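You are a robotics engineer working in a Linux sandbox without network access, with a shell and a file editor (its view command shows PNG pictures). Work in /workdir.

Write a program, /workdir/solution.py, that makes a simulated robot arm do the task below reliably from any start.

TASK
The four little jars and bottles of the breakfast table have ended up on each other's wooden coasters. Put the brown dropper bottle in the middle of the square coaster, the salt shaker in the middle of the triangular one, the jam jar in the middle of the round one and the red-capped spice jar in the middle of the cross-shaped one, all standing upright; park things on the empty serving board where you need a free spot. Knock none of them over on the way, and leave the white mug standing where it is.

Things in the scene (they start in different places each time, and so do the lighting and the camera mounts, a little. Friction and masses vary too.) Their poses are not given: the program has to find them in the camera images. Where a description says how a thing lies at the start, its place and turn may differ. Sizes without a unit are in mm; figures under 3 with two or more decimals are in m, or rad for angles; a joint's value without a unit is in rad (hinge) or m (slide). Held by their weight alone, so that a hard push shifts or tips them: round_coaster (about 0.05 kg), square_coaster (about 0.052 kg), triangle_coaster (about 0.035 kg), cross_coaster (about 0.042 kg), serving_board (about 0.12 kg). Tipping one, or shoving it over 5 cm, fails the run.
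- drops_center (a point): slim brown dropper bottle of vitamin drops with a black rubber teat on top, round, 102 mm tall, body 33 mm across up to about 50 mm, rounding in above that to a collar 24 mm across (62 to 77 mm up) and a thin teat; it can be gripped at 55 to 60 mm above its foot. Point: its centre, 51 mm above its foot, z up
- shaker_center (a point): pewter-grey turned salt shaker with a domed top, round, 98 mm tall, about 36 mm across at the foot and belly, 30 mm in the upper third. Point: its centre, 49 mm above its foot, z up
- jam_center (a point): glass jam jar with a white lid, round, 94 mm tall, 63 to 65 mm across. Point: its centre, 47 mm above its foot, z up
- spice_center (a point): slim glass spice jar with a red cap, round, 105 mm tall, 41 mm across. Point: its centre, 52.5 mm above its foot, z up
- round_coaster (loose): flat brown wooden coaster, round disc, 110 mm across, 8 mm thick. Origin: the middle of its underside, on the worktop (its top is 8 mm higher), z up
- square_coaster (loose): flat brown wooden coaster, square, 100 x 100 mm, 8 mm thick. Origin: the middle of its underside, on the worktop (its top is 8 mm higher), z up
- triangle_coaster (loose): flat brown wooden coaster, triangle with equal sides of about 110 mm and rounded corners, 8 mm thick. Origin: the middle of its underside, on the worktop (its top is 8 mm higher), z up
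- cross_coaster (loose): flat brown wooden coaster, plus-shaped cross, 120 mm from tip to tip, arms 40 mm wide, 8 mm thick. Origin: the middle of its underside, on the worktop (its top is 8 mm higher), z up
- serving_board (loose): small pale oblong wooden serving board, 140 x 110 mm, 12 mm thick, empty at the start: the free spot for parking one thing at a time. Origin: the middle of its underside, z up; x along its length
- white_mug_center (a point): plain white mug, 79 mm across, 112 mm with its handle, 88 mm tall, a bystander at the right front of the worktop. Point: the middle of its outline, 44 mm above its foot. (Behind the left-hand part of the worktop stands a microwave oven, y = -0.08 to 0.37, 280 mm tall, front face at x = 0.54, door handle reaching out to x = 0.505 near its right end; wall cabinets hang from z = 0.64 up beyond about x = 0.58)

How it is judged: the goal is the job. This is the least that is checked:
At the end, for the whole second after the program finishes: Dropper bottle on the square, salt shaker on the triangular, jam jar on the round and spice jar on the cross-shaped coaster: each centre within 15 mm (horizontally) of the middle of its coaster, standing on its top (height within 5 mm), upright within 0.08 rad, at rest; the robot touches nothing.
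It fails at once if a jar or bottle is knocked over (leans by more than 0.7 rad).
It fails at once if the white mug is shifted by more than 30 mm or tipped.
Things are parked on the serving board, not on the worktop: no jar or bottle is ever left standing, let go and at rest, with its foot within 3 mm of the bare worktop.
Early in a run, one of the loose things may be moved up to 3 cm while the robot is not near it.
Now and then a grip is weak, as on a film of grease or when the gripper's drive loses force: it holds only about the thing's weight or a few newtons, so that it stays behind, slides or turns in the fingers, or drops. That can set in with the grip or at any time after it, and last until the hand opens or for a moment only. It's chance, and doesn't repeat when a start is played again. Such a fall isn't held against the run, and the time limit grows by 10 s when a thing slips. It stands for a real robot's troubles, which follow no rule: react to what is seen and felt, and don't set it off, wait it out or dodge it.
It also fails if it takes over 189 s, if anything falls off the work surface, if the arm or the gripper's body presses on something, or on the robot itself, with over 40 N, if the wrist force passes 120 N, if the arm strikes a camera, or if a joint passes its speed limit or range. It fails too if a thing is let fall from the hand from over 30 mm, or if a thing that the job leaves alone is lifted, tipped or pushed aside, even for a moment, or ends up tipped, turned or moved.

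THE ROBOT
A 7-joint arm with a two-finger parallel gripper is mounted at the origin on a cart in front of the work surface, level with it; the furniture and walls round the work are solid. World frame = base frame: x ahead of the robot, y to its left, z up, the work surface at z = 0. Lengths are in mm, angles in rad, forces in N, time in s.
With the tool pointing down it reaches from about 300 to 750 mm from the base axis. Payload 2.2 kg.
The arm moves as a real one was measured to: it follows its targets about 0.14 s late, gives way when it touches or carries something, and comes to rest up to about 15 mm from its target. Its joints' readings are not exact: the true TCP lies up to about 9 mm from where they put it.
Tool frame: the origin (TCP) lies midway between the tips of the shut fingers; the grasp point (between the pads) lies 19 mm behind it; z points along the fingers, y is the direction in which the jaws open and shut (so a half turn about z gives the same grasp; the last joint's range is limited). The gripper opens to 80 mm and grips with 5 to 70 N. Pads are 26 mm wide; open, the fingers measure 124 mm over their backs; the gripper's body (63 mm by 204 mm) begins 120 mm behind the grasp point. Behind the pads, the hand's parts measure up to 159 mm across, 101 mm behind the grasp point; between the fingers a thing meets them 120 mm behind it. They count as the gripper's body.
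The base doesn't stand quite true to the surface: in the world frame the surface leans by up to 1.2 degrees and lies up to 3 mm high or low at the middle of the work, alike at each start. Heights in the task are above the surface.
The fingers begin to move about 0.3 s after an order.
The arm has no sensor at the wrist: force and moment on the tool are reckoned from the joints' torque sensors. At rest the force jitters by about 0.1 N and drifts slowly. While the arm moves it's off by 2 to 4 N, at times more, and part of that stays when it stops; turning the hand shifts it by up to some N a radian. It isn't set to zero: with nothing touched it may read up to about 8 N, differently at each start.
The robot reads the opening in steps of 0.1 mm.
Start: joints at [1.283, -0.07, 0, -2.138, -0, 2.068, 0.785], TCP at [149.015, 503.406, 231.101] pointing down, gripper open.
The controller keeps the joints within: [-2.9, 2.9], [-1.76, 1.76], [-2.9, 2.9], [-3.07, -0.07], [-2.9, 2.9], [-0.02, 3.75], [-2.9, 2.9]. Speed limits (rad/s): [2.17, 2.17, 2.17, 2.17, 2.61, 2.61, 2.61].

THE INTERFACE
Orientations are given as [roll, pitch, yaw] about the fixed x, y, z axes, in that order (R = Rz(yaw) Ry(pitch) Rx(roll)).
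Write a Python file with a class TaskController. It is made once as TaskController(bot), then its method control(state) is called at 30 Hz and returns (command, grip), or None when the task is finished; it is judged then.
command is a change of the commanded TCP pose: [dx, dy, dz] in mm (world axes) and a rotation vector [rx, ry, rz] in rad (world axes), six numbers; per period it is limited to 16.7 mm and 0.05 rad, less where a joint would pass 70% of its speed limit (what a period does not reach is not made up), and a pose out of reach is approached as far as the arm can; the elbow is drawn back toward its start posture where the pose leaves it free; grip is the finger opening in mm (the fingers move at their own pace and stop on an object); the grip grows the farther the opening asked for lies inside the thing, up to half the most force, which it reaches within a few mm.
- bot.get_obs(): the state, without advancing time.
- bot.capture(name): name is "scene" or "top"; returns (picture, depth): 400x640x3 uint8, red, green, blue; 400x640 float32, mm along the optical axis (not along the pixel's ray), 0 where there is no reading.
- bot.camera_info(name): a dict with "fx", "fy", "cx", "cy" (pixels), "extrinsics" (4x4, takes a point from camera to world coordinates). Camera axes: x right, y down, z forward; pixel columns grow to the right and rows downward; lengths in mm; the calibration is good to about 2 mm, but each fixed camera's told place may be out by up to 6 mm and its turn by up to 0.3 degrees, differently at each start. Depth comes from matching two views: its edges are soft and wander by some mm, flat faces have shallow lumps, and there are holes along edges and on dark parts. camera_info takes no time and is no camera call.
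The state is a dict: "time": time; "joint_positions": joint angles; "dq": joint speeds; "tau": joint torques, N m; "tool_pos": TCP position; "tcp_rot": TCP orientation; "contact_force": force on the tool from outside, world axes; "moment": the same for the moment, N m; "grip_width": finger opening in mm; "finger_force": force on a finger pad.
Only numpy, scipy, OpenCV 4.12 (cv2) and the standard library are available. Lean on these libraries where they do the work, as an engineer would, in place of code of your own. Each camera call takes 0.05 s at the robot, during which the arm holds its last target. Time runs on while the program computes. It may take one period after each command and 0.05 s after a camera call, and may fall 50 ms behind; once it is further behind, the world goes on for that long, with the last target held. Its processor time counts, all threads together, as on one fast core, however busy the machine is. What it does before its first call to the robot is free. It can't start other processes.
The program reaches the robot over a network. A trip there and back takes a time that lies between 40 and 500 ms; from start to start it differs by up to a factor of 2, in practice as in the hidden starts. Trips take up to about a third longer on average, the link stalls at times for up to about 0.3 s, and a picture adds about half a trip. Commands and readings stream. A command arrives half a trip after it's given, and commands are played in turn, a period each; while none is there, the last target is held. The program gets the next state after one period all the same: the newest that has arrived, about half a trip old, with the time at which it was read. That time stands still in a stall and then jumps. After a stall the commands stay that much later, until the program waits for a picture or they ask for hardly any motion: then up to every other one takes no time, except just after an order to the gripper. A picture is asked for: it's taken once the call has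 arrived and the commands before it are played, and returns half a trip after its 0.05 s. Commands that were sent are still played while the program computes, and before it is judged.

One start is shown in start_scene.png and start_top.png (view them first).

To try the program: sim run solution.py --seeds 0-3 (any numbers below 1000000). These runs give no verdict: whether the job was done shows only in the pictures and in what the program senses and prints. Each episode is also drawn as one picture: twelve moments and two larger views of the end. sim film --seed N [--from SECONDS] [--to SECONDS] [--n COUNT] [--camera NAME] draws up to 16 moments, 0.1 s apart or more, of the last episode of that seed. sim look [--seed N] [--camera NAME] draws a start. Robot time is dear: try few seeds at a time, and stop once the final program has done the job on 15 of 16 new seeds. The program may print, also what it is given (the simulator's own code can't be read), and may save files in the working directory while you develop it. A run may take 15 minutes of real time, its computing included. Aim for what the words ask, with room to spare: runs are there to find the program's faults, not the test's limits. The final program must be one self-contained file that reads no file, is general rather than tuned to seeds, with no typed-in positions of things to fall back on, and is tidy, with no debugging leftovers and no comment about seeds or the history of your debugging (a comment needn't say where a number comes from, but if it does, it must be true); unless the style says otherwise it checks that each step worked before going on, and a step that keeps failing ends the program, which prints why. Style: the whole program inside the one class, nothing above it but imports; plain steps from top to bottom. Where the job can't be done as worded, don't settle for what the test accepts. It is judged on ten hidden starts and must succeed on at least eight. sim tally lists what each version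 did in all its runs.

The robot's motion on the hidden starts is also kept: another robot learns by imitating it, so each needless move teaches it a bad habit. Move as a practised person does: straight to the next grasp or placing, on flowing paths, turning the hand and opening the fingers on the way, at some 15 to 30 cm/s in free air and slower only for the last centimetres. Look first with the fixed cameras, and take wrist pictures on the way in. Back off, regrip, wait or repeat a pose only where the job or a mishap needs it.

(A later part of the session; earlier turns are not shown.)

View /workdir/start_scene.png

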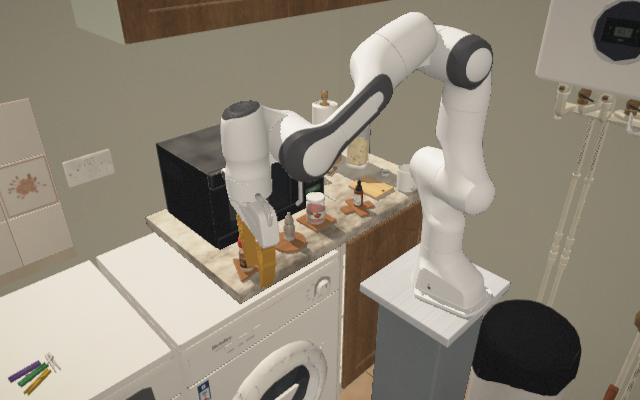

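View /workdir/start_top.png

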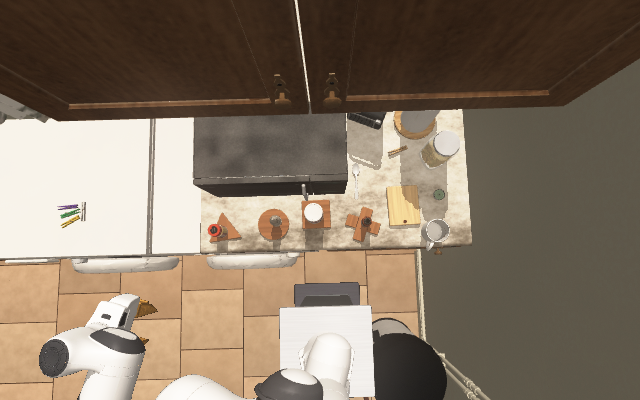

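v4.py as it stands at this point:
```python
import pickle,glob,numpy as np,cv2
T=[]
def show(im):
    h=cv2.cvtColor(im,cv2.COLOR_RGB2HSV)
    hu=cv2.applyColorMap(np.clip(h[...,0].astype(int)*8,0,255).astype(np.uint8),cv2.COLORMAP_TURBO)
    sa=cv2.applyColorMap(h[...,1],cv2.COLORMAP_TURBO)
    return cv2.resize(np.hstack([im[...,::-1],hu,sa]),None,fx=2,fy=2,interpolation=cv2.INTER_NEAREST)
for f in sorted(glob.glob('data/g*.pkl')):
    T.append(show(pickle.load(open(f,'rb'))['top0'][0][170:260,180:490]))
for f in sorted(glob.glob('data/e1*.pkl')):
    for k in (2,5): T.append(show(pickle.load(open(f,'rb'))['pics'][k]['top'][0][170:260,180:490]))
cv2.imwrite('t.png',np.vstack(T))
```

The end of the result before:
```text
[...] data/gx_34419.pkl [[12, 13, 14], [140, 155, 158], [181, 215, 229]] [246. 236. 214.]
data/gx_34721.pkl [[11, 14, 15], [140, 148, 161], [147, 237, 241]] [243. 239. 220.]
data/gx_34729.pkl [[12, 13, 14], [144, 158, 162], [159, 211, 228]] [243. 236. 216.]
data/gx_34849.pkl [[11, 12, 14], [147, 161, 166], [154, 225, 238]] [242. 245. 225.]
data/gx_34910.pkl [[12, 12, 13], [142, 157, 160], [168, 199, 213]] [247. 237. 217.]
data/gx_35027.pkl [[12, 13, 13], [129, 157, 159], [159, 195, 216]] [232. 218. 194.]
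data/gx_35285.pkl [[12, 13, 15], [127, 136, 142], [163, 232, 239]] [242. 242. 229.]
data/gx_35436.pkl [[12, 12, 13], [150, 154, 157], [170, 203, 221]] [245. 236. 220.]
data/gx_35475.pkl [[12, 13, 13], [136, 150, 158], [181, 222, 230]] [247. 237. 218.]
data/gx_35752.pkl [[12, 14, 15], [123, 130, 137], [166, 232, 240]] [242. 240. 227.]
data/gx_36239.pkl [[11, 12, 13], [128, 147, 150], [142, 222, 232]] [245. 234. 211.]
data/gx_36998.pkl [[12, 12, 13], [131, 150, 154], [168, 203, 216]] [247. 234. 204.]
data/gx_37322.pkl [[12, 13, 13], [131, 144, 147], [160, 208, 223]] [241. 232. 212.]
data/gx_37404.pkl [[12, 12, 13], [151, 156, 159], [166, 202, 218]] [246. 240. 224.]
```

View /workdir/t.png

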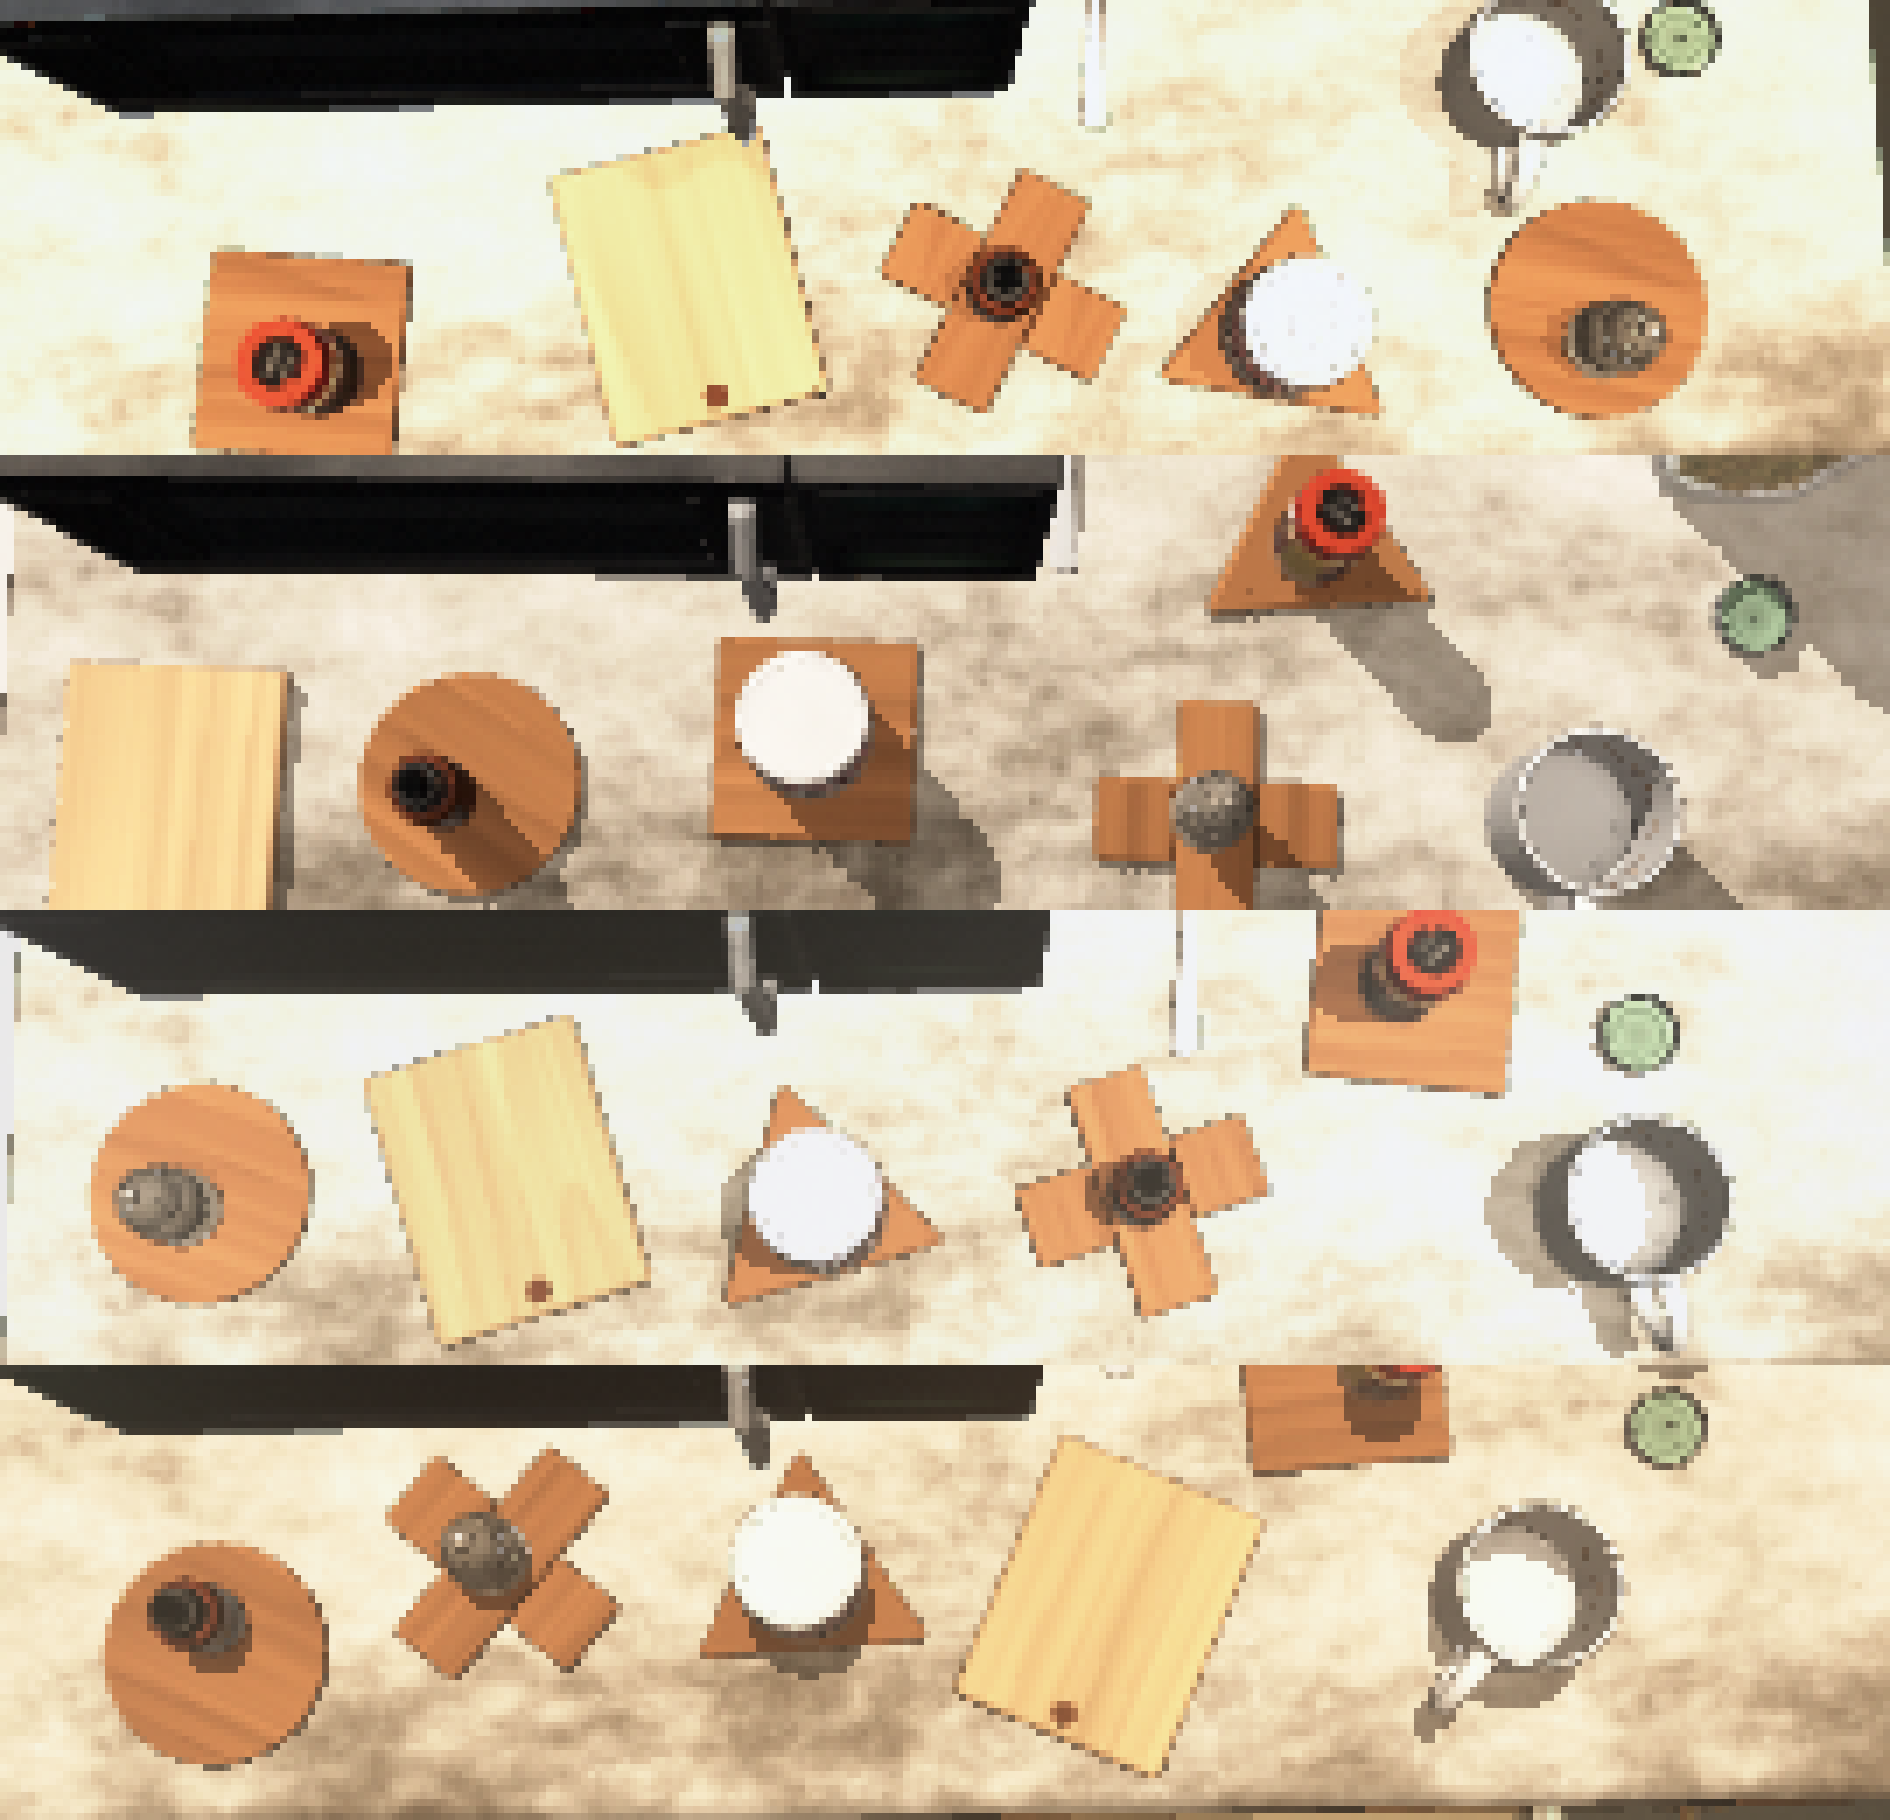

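```bash
cd /workdir; cat > solution.py <<'E'
import itertools

import cv2
import numpy as np
from scipy import ndimage
from scipy.optimize import linear_sum_assignment
from scipy.spatial.transform import Rotation


class TaskController:
    """Moves four jars onto their own coasters, parking one on the board where a spot is needed.

    Lengths are in mm, in the table frame: the world frame levelled to the worktop as the top
    camera sees it. The hand leans back a little, which keeps it off the microwave and lets the
    top camera see the fingertips; they tie the arm's readings to the picture.
    The steps are generators that yield one (command, grip) per period.
    """

    class GiveUp(Exception):
        """The job cannot go on; the text says why."""

    # grip: height of the grasp point above the foot; profile: (height, radius) from foot to top;
    # mark: the part of the profile that is matched in the picture.
    JARS = {
        "drops": dict(home="square", grip=55, mark=slice(2, None),
                      profile=[(0, 16.5), (50, 16.5), (62, 12), (77, 12), (78, 6), (102, 5)]),
        "shaker": dict(home="triangle", grip=52, mark=slice(0, None),
                       profile=[(0, 18), (45, 18), (62, 15), (82, 14), (98, 3)]),
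        "jam": dict(home="round", grip=66, mark=slice(2, None),
                    profile=[(0, 32), (75, 32), (90, 31), (94, 31)]),
        "spice": dict(home="cross", grip=68, mark=slice(1, None),
                      profile=[(0, 20.5), (94, 20.5), (105, 20.5)]),
    }
    # top: thickness; period: the turn in degrees after which the outline repeats.
    MATS = {
        "round": dict(top=8, period=1),
        "square": dict(top=8, period=90),
        "triangle": dict(top=8, period=120),
        "cross": dict(top=8, period=90),
        "board": dict(top=12, period=180),
    }
    FINGER = [(0, 3), (38, 22), (70, 32), (101, 39)]  # (distance from the tip, thickness)
    PAD_HALF_WIDTH = 13
    GRASP_BACK = 19  # from the TCP back to the grasp point
    WORK_LOW, WORK_HIGH = np.array([330.0, -480.0]), np.array([740.0, 420.0])
    WORK_MIDDLE = np.array([450.0, 0.0, 0.0])
    MAP_LOW, MAP_SHAPE, CELL = np.array([100.0, -700.0]), (190, 300), 4.0
    DT = 1 / 30
    SPEED, SLOW, ACCEL = 280.0, 70.0, 700.0
    LATENCY = 0.55  # within this time a command shows in the readings
    ZOOM = 3  # pictures are matched at this many samples per pixel
    TRIES = 4

    def __init__(self, bot):
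        self.bot = bot
        self.state = bot.get_obs()
        self.opening = 80.0
        self.steps = self.run()

    def control(self, state):
        self.state = state
        try:
            return next(self.steps, None)
        except self.GiveUp as reason:
            print(f"Giving up: {reason}")
            return None

    # ------------------------------------------------------------------ the job

    def run(self):
        self.survey()
        self.start_arm()
        moves = dict.fromkeys(self.JARS, 0)
        while True:
            while (move := self.next_move()) is not None:
                jar, mat = move
                moves[jar] += 1
                if moves[jar] > self.TRIES + 1:
                    raise self.GiveUp(f"the {jar} does not get onto its coaster")
                yield from self.transfer(jar, mat)
            yield from self.withdraw()
            self.look()
            if self.next_move() is None:
                print("All four stand on their coasters.")
                return

    def mat_under(self, jar):
        return min(self.mats, key=lambda mat: np.linalg.norm(self.mats[mat][:2] - self.jars[jar]))

    def next_move(self):
        """The nearest jar whose coaster is free; failing that, a slim one to park on the board."""
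        taken = {self.mat_under(jar): jar for jar in self.JARS}
        astray = [jar for jar, spec in self.JARS.items()
                  if np.linalg.norm(self.jars[jar] - self.mats[spec["home"]][:2]) > 9]
        astray.sort(key=lambda jar: np.linalg.norm(self.jars[jar] - self.goal[:2]))
        for jar in astray:
            if taken.get(self.JARS[jar]["home"], jar) == jar:
                return jar, self.JARS[jar]["home"]
        if not astray:
            return None
        return next(jar for jar in astray if jar != "jam"), "board"

    def transfer(self, jar, mat):
        """One pick and place. After a mishap it returns early, and the next move is chosen anew."""
        lean = self.choose_lean(self.jars[jar], self.mats[mat][:2])
        if not (yield from self.pick(jar, lean)):
            return
        yield from self.place(jar, mat, lean)

    def pick(self, jar, lean):
        # Go above the jar, turning the hand and setting the fingers on the way.
        opening = min(80.0, 2 * self.radius(jar) + 32)
        hand = self.hand_points(opening)
        turn = self.choose_turn(jar, self.jars[jar], self.mat_under(jar), lean, hand)
        hover = self.above(self.grasp_tcp(jar, self.jars[jar], self.mat_under(jar), turn), turn,
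                           self.jar_top(jar) + 22)
        yield from self.travel(hover, turn, jar, hand, opening)

        # See where jar and fingers really are, then go down around it.
        self.look()
        grasp = self.grasp_tcp(jar, self.jars[jar], self.mat_under(jar), turn)
        mouth = self.above(grasp, turn, self.jar_top(jar) + 10)
        yield from self.line_up(mouth)
        if not (yield from self.descend(grasp, self.SLOW, 9.0)):
            yield from self.settle(2.0)
            if (yield from self.close_on(jar)):
                return True
        print(f"No grip on the {jar}; trying again.")
        yield from self.let_go(jar, opening)
        yield from self.withdraw()
        self.look()
        return False

    def place(self, jar, mat, lean):
        # Carry the jar to just above its place.
        opening = min(80.0, 2 * self.radius(jar) + 32)
        foot = np.append(self.jars[jar], self.MATS[self.mat_under(jar)]["top"])
        hold = self.turn.inv().apply(foot - self.tcp())
        hold[1] = 0.0
        load = self.turn.inv().apply(self.jar_points(jar)) + hold
        hand = np.vstack([self.hand_points(2 * self.radius(jar)), load])
        turn = self.choose_turn(jar, self.mats[mat][:2], mat, lean, self.hand_points(opening))
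        self.clear_height = self.goal[2] + 14
        self.held = jar
        hover = np.append(self.mats[mat][:2], self.MATS[mat]["top"] + 30) - turn.apply(hold)
        yield from self.travel(hover, turn, jar, hand, self.opening)

        # See where coaster and fingers really are, then lower until the jar stands.
        if self.held:
            self.look()
            down = np.append(self.mats[mat][:2], self.MATS[mat]["top"]) - turn.apply(hold)
            yield from self.line_up(down + [0, 0, 22])
            yield from self.descend(down - [0, 0, 12], 45.0, 4.5, creep=20.0)
        if not self.held:
            raise self.GiveUp(f"the {jar} slipped")
        self.jars[jar] = (self.tcp() + turn.apply(hold))[:2]
        yield from self.let_go(jar, opening)

    def close_on(self, jar):
        """Closes the fingers; true if they come to rest on something as wide as the jar."""
        width = 2 * self.radius(jar)
        self.opening = width - 16
        widths = []
        while len(widths) < 75:
            yield self.step()
            widths.append(self.state["grip_width"])
            if len(widths) > 4 and widths[-4] - widths[-1] < 0.3 and widths[-1] < width + 4:
                break
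        self.held_width = widths[-1]
        return width - 10 < widths[-1] < width + 4

    def let_go(self, jar, opening):
        self.held = None
        self.opening = opening
        for _ in range(60):
            yield self.step()
            if self.state["grip_width"] > min(2 * self.radius(jar) + 5, opening - 3):
                break
        else:
            raise self.GiveUp("the fingers do not open")
        self.clear_height = self.jar_top(jar) + 5
        self.beside = jar

    def withdraw(self):
        """Draws the hand out along the fingers, far enough for the camera to see the jar."""
        yield from self.follow([self.goal, self.above(self.goal, self.turn, self.clear_height + 70)])

    # ------------------------------------------------------------------ shapes

    def radius(self, jar):
        return self.JARS[jar]["profile"][0][1]

    def jar_top(self, jar):
        return self.MATS[self.mat_under(jar)]["top"] + self.JARS[jar]["profile"][-1][0]

    @staticmethod
    def ring(radius, z, count=24):
        angle = np.linspace(0, 2 * np.pi, count, endpoint=False)
        return np.column_stack([radius * np.cos(angle), radius * np.sin(angle), np.full(count, z)])

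    def jar_points(self, jar):
        return np.vstack([self.ring(self.radius(jar), 0, 10), [0, 0, 0]])

    def jar_parts(self, jar):
        """The jar's marked part as convex pieces, about its foot."""
        spec = self.JARS[jar]
        rings = [self.ring(radius, z) for z, radius in spec["profile"][spec["mark"]]]
        return [np.vstack(pair) for pair in itertools.pairwise(rings)]

    def mat_parts(self, mat, degrees):
        """A coaster's or the board's top face as convex pieces, about its middle."""
        corners = np.array([[1, 1, 0], [1, -1, 0], [-1, -1, 0], [-1, 1, 0]], float)
        if mat == "round":
            parts = [self.ring(55, 0, 40)]
        elif mat == "square":
            parts = [corners * 50]
        elif mat == "triangle":
            parts = [np.vstack([corner + self.ring(3, 0, 6) for corner in self.ring(60, 0, 3)])]
        elif mat == "cross":
            parts = [corners * [60, 20, 0], corners * [20, 60, 0]]
        else:
            parts = [corners * [70, 55, 0]]
        turn = Rotation.from_euler("z", degrees, degrees=True).as_matrix()
        return [part @ turn.T for part in parts]

    def finger_parts(self, opening):
        """The two fingers as convex pieces in the tool frame."""
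        return [np.array([[x, side * (opening / 2 + y), -back] for back, thick in self.FINGER
                          for x in (-self.PAD_HALF_WIDTH, self.PAD_HALF_WIDTH) for y in (0, thick)])
                for side in (-1, 1)]

    def hand_points(self, opening):
        """Points on fingers, body and wrist in the tool frame, for checking clearance."""
        body = [[x, y, z] for x in (-32, 32) for y in np.linspace(-102, 102, 9) for z in (-139, -205)]
        return np.vstack(self.finger_parts(opening) + [body, self.ring(50, -240, 8)])

    # ------------------------------------------------------------------ seeing

    def survey(self):
        """First look: the worktop's plane, the coasters, the jars, the board and all obstacles."""
        info = self.bot.camera_info("top")
        self.focal = np.array([info["fx"], info["fy"]])
        self.centre = np.array([info["cx"], info["cy"]])
        self.camera = np.array(info["extrinsics"], float)
        picture, depth = self.bot.capture("top")
        rows, columns = np.indices(depth.shape)
        self.rays = np.dstack([(np.dstack([columns, rows]) - self.centre) / self.focal,
                               np.ones(depth.shape)]).astype(np.float32)
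        self.level_worktop(picture, depth)
        self.classify(picture, depth)
        points = self.cloud(depth)
        inside = np.all((points[..., :2] > self.WORK_LOW) & (points[..., :2] < self.WORK_HIGH), axis=2)

        # Patches of wood colour are the candidates; each coaster gets the one its outline fits.
        sites = self.peaks(inside & (self.evidence["coaster"] > 0), points)
        fits = [[self.find_mat(mat, site, 45, self.turns(mat, 10)) for site in sites]
                for mat in self.MATS if mat != "board"]
        self.mats = dict(zip(self.MATS, self.assign(fits, "coasters")))

        # One jar stands on each coaster.
        fits = [[self.find_jar(jar, pose[:2], self.MATS[mat]["top"], 45) for mat, pose in self.mats.items()]
                for jar in self.JARS]
        self.jars = dict(zip(self.JARS, self.assign(fits, "jars")))

        sites = self.peaks(inside & (self.evidence["board"] > 0), points)
        fits = [[self.find_mat("board", site, 30, self.turns("board", 12)) for site in sites[:2]]]
        self.mats["board"] = self.assign(fits, "board")[0]
        for mat in self.MATS:
            self.refind_mat(mat)

        # Whatever else rises from the worktop is an obstacle.
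        solid = points[(depth > 0) & (points[..., 2] > 20) & (points[..., 2] < 330)
                       & (points[..., 0] > self.WORK_LOW[0])]
        for jar, spot in self.jars.items():
            solid = solid[(np.linalg.norm(solid[:, :2] - spot, axis=1) > self.radius(jar) + 14)
                          | (solid[:, 2] > 125)]
        self.fixed = np.zeros(self.MAP_SHAPE, np.float32)
        np.maximum.at(self.fixed, self.cells(solid), solid[:, 2])

    def level_worktop(self, picture, depth):
        """Fits a plane to the bare worktop and moves the camera into the table frame."""
        points = self.cloud(depth)
        bare = (np.all((points[..., :2] > self.WORK_LOW + 40) & (points[..., :2] < self.WORK_HIGH - 60), axis=2)
                & (np.abs(points[..., 2]) < 25) & (cv2.cvtColor(picture, cv2.COLOR_RGB2HSV)[..., 1] < 75))
        points = points[bare] - self.WORK_MIDDLE
        if len(points) < 2000:
            raise self.GiveUp("the worktop is not in view")
        basis = np.column_stack([points[:, :2], np.ones(len(points))])
        flat = np.ones(len(points), bool)
        for _ in range(5):
            plane = np.linalg.lstsq(basis[flat], points[flat, 2], rcond=None)[0]
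            flat = np.abs(points[:, 2] - basis @ plane) < 5
        self.slope = Rotation.from_rotvec([plane[1], -plane[0], 0])
        self.camera[:3, 3] = self.to_table(self.camera[:3, 3] - [0, 0, plane[2]])
        self.camera[:3, :3] = self.slope.inv().as_matrix() @ self.camera[:3, :3]

    def to_table(self, point):
        return self.slope.inv().apply(point - self.WORK_MIDDLE) + self.WORK_MIDDLE

    def cloud(self, depth):
        return cv2.transform(self.rays * depth[..., None], self.camera[:3])

    def project(self, points):
        local = (points - self.camera[:3, 3]) @ self.camera[:3, :3]
        return local[..., :2] / local[..., 2:] * self.focal + self.centre

    def unproject(self, pixel, z):
        ray = self.camera[:3, :3] @ np.append((pixel - self.centre) / self.focal, 1)
        return (self.camera[:3, 3] + ray * (z - self.camera[2, 3]) / ray[2])[:2]

    def classify(self, picture, depth):
        """Evidence per pixel for each kind of thing: 1 for, -1 against, 0 where it is hidden."""
        def rise(value, low, high):
            return np.clip((value - low) / (high - low), 0, 1)

        def vote(seen, hidden):
            return seen - (1 - seen) * ~hidden

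        corners = self.project(np.array([[*self.WORK_LOW, 0], [*self.WORK_HIGH, 0]])).astype(int)
        (left, top), (right, bottom) = corners.min(axis=0) - 30, corners.max(axis=0) + 30
        window = np.s_[max(top, 0):bottom, max(left, 0):right]
        self.origin = np.array([window[1].start, window[0].start])

        # Glare lifts the black level and would wash out the colours.
        colour = picture[window].astype(np.float32)
        black = np.percentile(colour[::2, ::2].reshape(-1, 3), 0.7, axis=0).astype(np.float32)
        colour = np.clip((colour - black) / (255 - black), 0, 1)
        hue, saturation, value = cv2.split(cv2.cvtColor(colour, cv2.COLOR_RGB2HSV))
        hue = (hue + 60) % 360 - 60

        # A hole in the depth takes the height of its highest neighbour.
        holes = depth[window] == 0
        height = np.where(holes, -999, cv2.transform(self.rays[window] * depth[window][..., None],
                                                     self.camera[2:3])).astype(np.float32)
        height = np.where(holes, cv2.dilate(height, np.ones((5, 5))), height)
        self.height = height

        raised, overhead = height > 20, height > 128
        near_overhead = cv2.dilate(overhead.astype(np.uint8), np.ones((3, 3))) > 0
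        amber = rise(saturation, 0.58, 0.72) * rise(hue, 29, 33) * (hue < 55) * (height > 25)
        wood = rise(saturation, 0.38, 0.5) * rise(hue, 14, 18) * rise(-hue, -35, -32)
        pale = rise(saturation, 0.2, 0.32) * rise(hue, 28, 33) * rise(cv2.blur(height, (3, 3)), 4, 8)
        covered = near_overhead | (amber > 0.5)
        cap = rise(saturation, 0.55, 0.7) * rise(-hue, -18, -13) * rise(value, 0.2, 0.3) * (height > 40)
        evidence = {
            "coaster": vote(wood * (height > -30) * (height < 35), raised),
            "board": vote(pale * ~raised, raised),
            "fingers": vote(amber, (height > 190) & (saturation < 0.4)),
            "drops": vote(rise(-value, -0.3, -0.12) * rise(-saturation * value, -0.12, -0.06)
                          * (height > 35) * ~overhead, covered),
            "shaker": vote(rise(-saturation, -0.5, -0.38) * rise(value, 0.1, 0.16) * rise(-value, -0.85, -0.75)
                           * rise(height, 14, 26) * ~overhead, covered),
            "jam": vote(rise(-saturation, -0.3, -0.18) * rise(value, 0.35, 0.5) * rise(height, 45, 70)
                        * ~overhead, covered),
            "spice": vote(np.maximum(cap, rise(height, 98, 104) * (value < 0.5)) * ~overhead, covered),
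        }
        self.evidence = {}
        for kind, votes in evidence.items():
            self.evidence[kind] = np.zeros(depth.shape, np.float32)
            self.evidence[kind][window] = votes

    def peaks(self, mask, points):
        """The middles of the large patches in a mask, largest first."""
        density = cv2.GaussianBlur(mask.astype(np.float32), (0, 0), 8)
        rows, columns = np.nonzero((density == ndimage.maximum_filter(density, 35)) & (density > 0.08))
        order = np.argsort(-density[rows, columns])[:7]
        return [self.unproject(np.array([columns[i], rows[i]]), 10) for i in order]

    def turns(self, mat, step):
        return np.arange(0, self.MATS[mat]["period"], step)

    def assign(self, fits, what):
        """Gives each row of fits its own column, so that the total score is highest."""
        if len(fits[0]) < len(fits):
            raise self.GiveUp(f"cannot find the {what}")
        rows, columns = linear_sum_assignment([[fit["score"] for fit in row] for row in fits], maximize=True)
        chosen = [fits[row][column] for row, column in zip(rows, columns)]
        if min(fit["agreement"] for fit in chosen) < 0.2:
            raise self.GiveUp(f"cannot recognise the {what}")
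        return [fit["pose"] for fit in chosen]

    def match(self, kind, shapes, anchor, reach, zoom=ZOOM):
        """Slides outlines over the evidence, up to `reach` mm from `anchor`, and returns the best fit.

        Each shape is a list of convex pieces, given as points about the anchor.
        """
        pixel = self.project(anchor)
        shapes = [[(self.project(anchor + part) - pixel) * zoom for part in shape] for shape in shapes]
        half = int(max(np.abs(part).max() for shape in shapes for part in shape)) + 2
        slack = int(np.linalg.norm(self.project(anchor + [reach, 0, 0]) - pixel) * zoom) + 1
        corner = pixel - (half + slack) / zoom
        patch = cv2.warpAffine(self.evidence[kind], np.column_stack([np.eye(2) / zoom, corner]),
                               (2 * (half + slack) + 1,) * 2, flags=cv2.INTER_LINEAR | cv2.WARP_INVERSE_MAP)
        best = dict(score=-np.inf)
        for index, shape in enumerate(shapes):
            stencil = np.zeros((2 * half + 1,) * 2, np.uint8)
            for part in shape:
                cv2.fillConvexPoly(stencil, cv2.convexHull(np.int32((part + half) * 16)), 1, shift=4)
            stencil = stencil.astype(np.float32)
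            scores = cv2.matchTemplate(patch, stencil, cv2.TM_CCORR)
            _, score, _, (u, v) = cv2.minMaxLoc(scores)
            if score > best["score"]:
                seen = np.sum(np.abs(patch[v:v + 2 * half + 1, u:u + 2 * half + 1]) * stencil)
                # Where the best scores form a plateau, its middle is taken.
                middle = np.argwhere(scores >= score - 0.02 * np.sqrt(stencil.sum()) * zoom * 4).mean(axis=0)[::-1]
                best = dict(score=score, index=index, seen=seen / stencil.sum(), agreement=score / max(seen, 1),
                            gain=(score - scores[slack, slack]) / stencil.sum(),
                            pose=self.unproject(pixel + (middle - slack) / zoom, anchor[2]))
        return best

    def find_mat(self, mat, spot, reach, turns, zoom=1):
        fit = self.match("board" if mat == "board" else "coaster", [self.mat_parts(mat, turn) for turn in turns],
                         np.append(spot, self.MATS[mat]["top"]), reach, zoom)
        return dict(fit, pose=np.append(fit["pose"], turns[fit["index"]]))

    def find_jar(self, jar, spot, floor, reach):
        parts = self.jar_parts(jar)
        middle = np.vstack(parts).mean(axis=0)
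        fit = self.match(jar, [[part - middle for part in parts]], np.append(spot, floor) + middle, reach)
        return dict(fit, score=fit["agreement"] * fit["seen"])

    def refind_mat(self, mat):
        pose = self.mats[mat]
        turns = pose[2] + np.array([0] if mat == "round" else [0, -4, 4])
        fit = self.find_mat(mat, pose[:2], 40, turns, zoom=2)
        if fit["agreement"] > 0.6 and (fit["seen"] > 0.7 or fit["seen"] > 0.2 and fit["gain"] > 0.06):
            self.mats[mat] = fit["pose"]

    def refind_jar(self, jar):
        fit = self.find_jar(jar, self.jars[jar], self.MATS[self.mat_under(jar)]["top"], 42)
        if fit["agreement"] > 0.3 and (fit["seen"] > 0.75 or fit["seen"] > 0.3 and fit["gain"] > 0.25):
            self.jars[jar] = fit["pose"]

    def refind_hand(self):
        """Measures how far the fingers are from where the joint readings put them."""
        turn = self.slope.inv() * Rotation.from_euler("xyz", self.state["tcp_rot"])
        tcp = self.tcp()
        fit = self.match("fingers", [[turn.apply(part) for part in self.finger_parts(self.state["grip_width"])]],
                         tcp, 25)
        if fit["agreement"] > 0.5 and fit["seen"] > 0.1:
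            shift = np.append(fit["pose"] - tcp[:2], 0)
            self.hand_error += shift
            self.goal = self.goal + shift

    def look(self):
        """Takes a top picture and updates whatever it shows well enough."""
        picture, depth = self.bot.capture("top")
        self.state = self.bot.get_obs()
        self.classify(picture, depth)
        self.refind_hand()
        for mat in self.MATS:
            self.refind_mat(mat)
        for jar in self.JARS:
            if jar != self.held:
                self.refind_jar(jar)

    # ------------------------------------------------------------------ planning

    def cells(self, points):
        index = np.rint((points[..., :2] - self.MAP_LOW) / self.CELL).astype(int)
        return tuple(np.clip(index[..., axis], 0, self.MAP_SHAPE[axis] - 1) for axis in (0, 1))

    def obstacles(self, margin, without):
        """Heights of the obstacles and of the jars not named in `without`, grown by a margin."""
        heights = self.fixed.copy()
        for jar in set(self.JARS) - set(without):
            row, column = self.cells(self.jars[jar])
            cv2.circle(heights, (int(column), int(row)), round(self.radius(jar) / self.CELL), self.jar_top(jar), -1)
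        size = 2 * round(margin / self.CELL) + 1
        heights = cv2.dilate(heights, cv2.getStructuringElement(cv2.MORPH_ELLIPSE, (size, size)))
        return np.where(heights > 0, heights + margin, 0)

    def is_clear(self, heights, points):
        return np.all(points[..., 2] > heights[self.cells(points)] - 1)

    def choose_lean(self, *spots):
        """The hand's lean in degrees: less near the base, where the elbow folds to its limit."""
        return np.interp(min(np.linalg.norm(spot) for spot in spots), [360, 390, 420, 450], [7, 14, 19, 23])

    def choose_turn(self, jar, spot, mat, lean, hand):
        """The hand's orientation at a spot: nearly square to the worktop, and clear of its neighbours."""
        usual = np.degrees(np.arctan2(spot[1], spot[0])) / 3
        for margin in (24, 16, 12, 8, 4):
            heights = self.obstacles(margin, [jar])
            for swing in (0, -12, 12, -24, 24, -36, 36, -50, 50):
                turn = Rotation.from_euler("xyz", [180, -lean, usual + swing], degrees=True)
                if self.is_clear(heights, self.grasp_tcp(jar, spot, mat, turn) + turn.apply(hand)):
                    return turn
        raise self.GiveUp(f"no room for the hand at the {mat} coaster")

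    def grasp_tcp(self, jar, spot, mat, turn):
        return np.append(spot, self.MATS[mat]["top"] + self.JARS[jar]["grip"]) + turn.apply([0, 0, self.GRASP_BACK])

    @staticmethod
    def above(tcp, turn, z):
        """The point at height z on the fingers' axis through `tcp`."""
        axis = turn.apply([0, 0, 1])
        return tcp + axis * (z - tcp[2]) / axis[2]

    def arch(self, end, peak, bow):
        """A path that rises, crosses at height `peak`, bowed toward the base, and comes down on `end`."""
        start = self.goal
        leave = np.append(start[:2], max(start[2], self.clear_height))
        first, last = np.append(start[:2], max(peak, leave[2])), np.append(end[:2], peak)
        span = np.linalg.norm(last - first)
        side = np.array([-1.0, 0, 0]) * bow
        share = min(0.5, 80 / max(span, 1))
        out = first + (last - first) * share + side
        back = last + (first - last) * share + side
        t = np.linspace(0, 1, 16)[:, None]

        def bend(a, b, c):
            return (1 - t) ** 2 * a + 2 * t * (1 - t) * b + t ** 2 * c

        corners = [leave, first + side / 2, out, back, last + side / 2, end]
        return self.resample(np.vstack([start, bend(*corners[:3]), bend(*corners[3:])]), 8.0)

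    @staticmethod
    def resample(path, spacing):
        path = np.asarray(path)
        along = np.append(0, np.cumsum(np.linalg.norm(np.diff(path, axis=0), axis=1)))
        marks = np.linspace(0, along[-1], int(along[-1] / spacing) + 3)
        return np.column_stack([np.interp(marks, along, axis) for axis in path.T])

    def turns_along(self, path, turn):
        """The hand's orientations on a path: it turns while it moves sideways."""
        along = np.append(0, np.cumsum(np.linalg.norm(np.diff(path[:, :2], axis=0), axis=1) + 1e-3))
        share = along / along[-1]
        swing = (turn * self.turn.inv()).as_rotvec()
        return Rotation.from_rotvec(share[:, None] * swing) * self.turn

    def travel(self, end, turn, jar, hand, opening):
        """Moves to `end` on the lowest, straightest arch that clears everything."""
        lowest = max(end[2], self.clear_height) + 25
        options = sorted(itertools.product(range(0, 181, 15), range(0, 121, 20)), key=lambda o: o[0] + o[1] * 1.2)
        for margin in (20, 12, 4):
            heights = self.obstacles(margin, [jar, self.beside])
            for extra, bow in options:
                path = self.arch(end, lowest + extra, bow)
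                points = path[:, None] + hand @ self.turns_along(path, turn).as_matrix().transpose(0, 2, 1)
                to_ends = np.minimum(*(np.linalg.norm(path[:, :2] - spot[:2], axis=1) for spot in (path[0], end)))
                if self.is_clear(heights, points[to_ends > 15]):
                    yield from self.follow(path, turn, opening)
                    self.beside = None
                    return
        raise self.GiveUp(f"no free path for the {jar}")

    # ------------------------------------------------------------------ moving

    def start_arm(self):
        self.hand_error = np.zeros(3)  # where the camera sees the hand, less where the readings put it
        self.sag = np.zeros(3)  # how far the arm stays from its target
        self.goal = self.tcp()
        self.target = self.goal.copy()
        self.turn = self.slope.inv() * Rotation.from_euler("xyz", self.state["tcp_rot"])
        self.sent = [(self.state["time"], self.target)]
        self.clear_height = 0.0
        self.held = self.beside = None

    def tcp(self):
        return self.to_table(self.state["tool_pos"]) + self.hand_error

    def step(self, goal=None, turn=None):
        """One period's command toward `goal`, with the arm's sag made up for."""
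        self.goal = self.goal if goal is None else goal
        turn = self.turn if turn is None else turn
        now = self.state["time"]
        self.sent = [entry for entry in self.sent[:-1] if entry[0] > now - self.LATENCY] + self.sent[-1:]

        # At low speed, the distance from the recent targets is sag rather than lag.
        recent = np.array([target for _, target in self.sent])
        if np.linalg.norm(recent[-1] - recent[0]) < 55:
            misses = self.tcp() - self.hand_error - self.resample(recent, 1.0)
            miss = misses[np.argmin(np.linalg.norm(misses - self.sag, axis=1))]
            if self.correcting:
                self.sag += 0.2 * (np.clip(miss, -18, 18) - self.sag)
        else:
            self.sag *= 0.95

        target = self.goal - self.hand_error - self.sag
        command = np.append(self.slope.apply(target - self.target),
                            self.slope.apply((turn * self.turn.inv()).as_rotvec()))
        self.target, self.turn = target, turn
        self.sent.append((now, target))
        if self.held and self.state["grip_width"] < self.held_width - 9:
            self.held = None
        return command, self.opening

    correcting = True

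    def timed(self, path, speed, limits=None):
        """Fractional indices into an evenly spaced path, one per period, from rest to rest."""
        gap = max(np.linalg.norm(path[1] - path[0]), 1e-3)
        curvature = np.pad(np.linalg.norm(np.diff(path, 2, axis=0), axis=1), 1) / gap ** 2
        speeds = np.minimum(speed, np.sqrt(1.5 * self.ACCEL / (ndimage.uniform_filter1d(curvature, 5) + 1e-6)))
        speeds[[0, -1]] = 0
        along = gap * np.arange(len(path))
        speeds = np.sqrt(np.min(speeds ** 2 + 2 * self.ACCEL * np.abs(along[:, None] - along), axis=1))
        times = np.append(0, np.cumsum(2 * gap / (speeds[1:] + speeds[:-1])))
        index = np.interp(np.arange(0, times[-1] + 3 * self.DT, self.DT), times, np.arange(len(path)))
        return ndimage.uniform_filter1d(index, 3, mode="nearest")

    def follow(self, path, turn=None, opening=None, speed=SPEED):
        path = self.resample(path, 2.0)
        index = self.timed(path, speed)
        points = np.column_stack([np.interp(index, np.arange(len(path)), axis) for axis in path.T])
        for point, orientation in zip(points, self.turns_along(points, self.turn if turn is None else turn)):
            if opening is not None and point[2] > self.clear_height + 15:
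                self.opening = opening
            yield self.step(point, orientation)

    def line_up(self, point):
        yield from self.follow([self.goal, point], speed=self.SLOW)

    def settle(self, tolerance):
        for _ in range(30):
            if np.linalg.norm((self.tcp() - self.goal)[:2]) < tolerance:
                return
            yield self.step()

    def descend(self, end, speed, force, creep=None):
        """Goes straight down to `end`; true if it stopped early because it felt something."""
        pushes = [self.state["contact_force"][2]]
        while (left := np.linalg.norm(end - self.goal)) > 0.01:
            pace = creep if creep and left < 20 else speed
            yield self.step(self.goal + (end - self.goal) * min(1, pace * self.DT / left))
            pushes.append(self.state["contact_force"][2])
            if np.mean(pushes[-2:]) - np.median(pushes[:12]) > force:
                self.goal = np.append(self.goal[:2], self.tcp()[2])
                return True
        return False
E
cat > ptest.py <<'E'
import pickle,glob,numpy as np,cv2,time,sys
from solution import TaskController as T
class Bot:
    def __init__(s,d): s.d=d
    def get_obs(s): return s.d['obs']
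    def capture(s,n): return s.d['top0']
    def camera_info(s,n): return s.d['top_info']
def draw(c,im,Z=2,box=(145,265,180,490)):
    o=cv2.resize(im[box[0]:box[1],box[2]:box[3],::-1],None,fx=Z,fy=Z,interpolation=cv2.INTER_CUBIC)
    def pl(P,col): cv2.polylines(o,[cv2.convexHull(np.int32(((c.project(P)-[box[2],box[0]]+.5)*Z-.5)*16))],True,col,1,cv2.LINE_AA,4)
    for m,p in c.mats.items():
        for q in c.mat_parts(m,p[2]): pl(q+[p[0],p[1],c.MATS[m]['top']],(255,0,0))
    for j,p in c.jars.items():
        for q in c.jar_parts(j): pl(q+[p[0],p[1],8],(0,200,0))
    return o
if __name__=='__main__':
  L=[]
  for f in sorted(glob.glob('data/g*.pkl')):
    d=pickle.load(open(f,'rb'));c=T(Bot(d));t=time.process_time()
    try: c.survey()
    except T.GiveUp as e: print(f,e);continue
    t=time.process_time()-t
    s=''
    for j in c.JARS:
        r=c.find_jar(j,c.jars[j],8,40); s+=' %s(%d,%d) %.2f/%.2f'%(j,*c.jars[j],r['agreement'],r['seen'])
    for m,p in c.mats.items():
        r=c.find_mat(m,p[:2],30,[p[2]],2); s+=' %s(%d,%d) %.2f/%.2f'%(m[:2],*p[:2],r['agreement'],r['seen'])
    print('%.2f'%t,s);L.append(draw(c,d['top0'][0]))
  while len(L)%3:L.append(L[0]*0)
  cv2.imwrite('t.png',np.vstack([np.hstack(L[i:i+3]) for i in range(0,len(L),3)]))
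E
OMP_NUM_THREADS=1 python3 ptest.py
```

View /workdir/t.png

```text
data/g0_37460.pkl cannot recognise the coasters
0.30  drops(464,183) 0.36/0.65 shaker(510,-297) 0.61/0.80 jam(459,16) 0.98/0.91 spice(427,-151) 0.96/0.88 ro(452,185) 0.97/0.80 sq(445,-141) 0.96/0.76 tr(458,17) 0.84/0.30 cr(521,-287) 0.88/0.75 bo(441,327) 0.87/0.91
0.17  drops(419,334) 0.35/0.57 shaker(462,154) 0.84/0.80 jam(773,-319) 0.98/0.11 spice(443,25) 0.96/0.90 ro(438,330) 0.97/0.80 sq(430,16) 0.97/0.74 tr(777,-313) 0.70/0.41 cr(461,159) 0.95/0.76 bo(433,-126) 0.90/0.92
0.15  drops(424,175) 0.38/0.59 shaker(492,-164) 0.77/0.82 jam(769,-343) 0.98/0.49 spice(430,26) 0.97/0.88 ro(486,-148) 0.95/0.81 sq(437,30) 0.95/0.73 tr(781,-370) 0.36/0.18 cr(429,177) 0.96/0.80 bo(609,-240) 0.80/0.78
data/g4_37491.pkl cannot recognise the jars
0.17  drops(445,-202) 0.29/0.61 shaker(578,-311) 0.44/0.80 jam(402,348) 0.99/0.95 spice(429,190) 0.89/0.86 ro(565,-317) 0.90/0.79 sq(429,179) 0.92/0.74 tr(407,350) 0.89/0.27 cr(454,-193) 0.90/0.75 bo(465,-42) 0.87/0.70
data/gx_34419.pkl cannot recognise the jars
data/gx_34721.pkl cannot find the coasters
0.16  drops(456,-116) 0.23/0.63 shaker(442,349) 0.54/0.82 jam(463,197) 0.96/0.91 spice(447,30) 0.93/0.85 ro(438,340) 0.92/0.78 sq(463,196) 0.89/0.46 tr(450,36) 0.96/0.51 cr(459,-116) 0.92/0.79 bo(509,-279) 0.88/0.88
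data/gx_34849.pkl cannot recognise the coasters
0.17  drops(515,-168) 0.44/0.62 shaker(455,9) 0.88/0.80 jam(584,-281) 0.94/0.89 spice(446,311) 0.97/0.88 ro(461,-7) 0.96/0.81 sq(582,-286) 0.86/0.48 tr(441,313) 0.88/0.61 cr(498,-159) 0.95/0.82 bo(432,149) 0.87/0.91
0.17  drops(422,208) 0.48/0.64 shaker(418,-166) 0.80/0.82 jam(454,30) 0.97/0.90 spice(550,-217) 0.95/0.86 ro(429,198) 0.96/0.81 sq(453,28) 0.92/0.53 tr(554,-218) 0.90/0.55 cr(414,-170) 0.90/0.77 bo(418,347) 0.83/0.91
data/gx_35285.pkl cannot recognise the jars
0.21  drops(444,303) 0.21/0.59 shaker(476,126) 0.91/0.83 jam(429,-218) 0.97/0.93 spice(743,-375) 0.93/0.26 ro(436,296) 0.93/0.81 sq(427,-213) 0.88/0.49 tr(773,-367) 0.68/0.33 cr(472,132) 0.87/0.73 bo(495,-348) 0.85/0.87
0.20  drops(438,36) 0.38/0.54 shaker(554,-239) 0.36/0.76 jam(438,350) 0.98/0.93 spice(435,-110) 0.94/0.87 ro(548,-253) 0.92/0.80 sq(442,356) 0.90/0.42 tr(434,-107) 0.88/0.60 cr(433,37) 0.96/0.78 bo(438,195) 0.81/0.89
data/gx_35752.pkl cannot recognise the jars
data/gx_36239.pkl cannot find the coasters
0.18  drops(442,327) 0.54/0.62 shaker(471,190) 0.73/0.82 jam(458,38) 0.96/0.91 spice(560,-248) 0.93/0.84 ro(426,328) 0.96/0.80 sq(559,-233) 0.95/0.71 tr(458,35) 0.87/0.31 cr(468,186) 0.92/0.73 bo(439,-112) 0.79/0.91
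0.15  drops(474,14) 0.37/0.61 shaker(613,-278) 0.66/0.83 jam(462,194) 0.97/0.91 spice(518,-194) 0.96/0.89 ro(628,-269) 0.93/0.77 sq(463,193) 0.86/0.48 tr(517,-190) 0.88/0.60 cr(479,12) 0.93/0.79 bo(447,349) 0.87/0.91
0.16  drops(441,337) 0.38/0.62 shaker(538,-253) 0.74/0.83 jam(459,-37) 0.97/0.91 spice(410,-164) 0.93/0.88 ro(440,347) 0.95/0.81 sq(459,-34) 0.81/0.55 tr(407,-161) 0.94/0.62 cr(531,-261) 0.86/0.74 bo(432,179) 0.85/0.88
```

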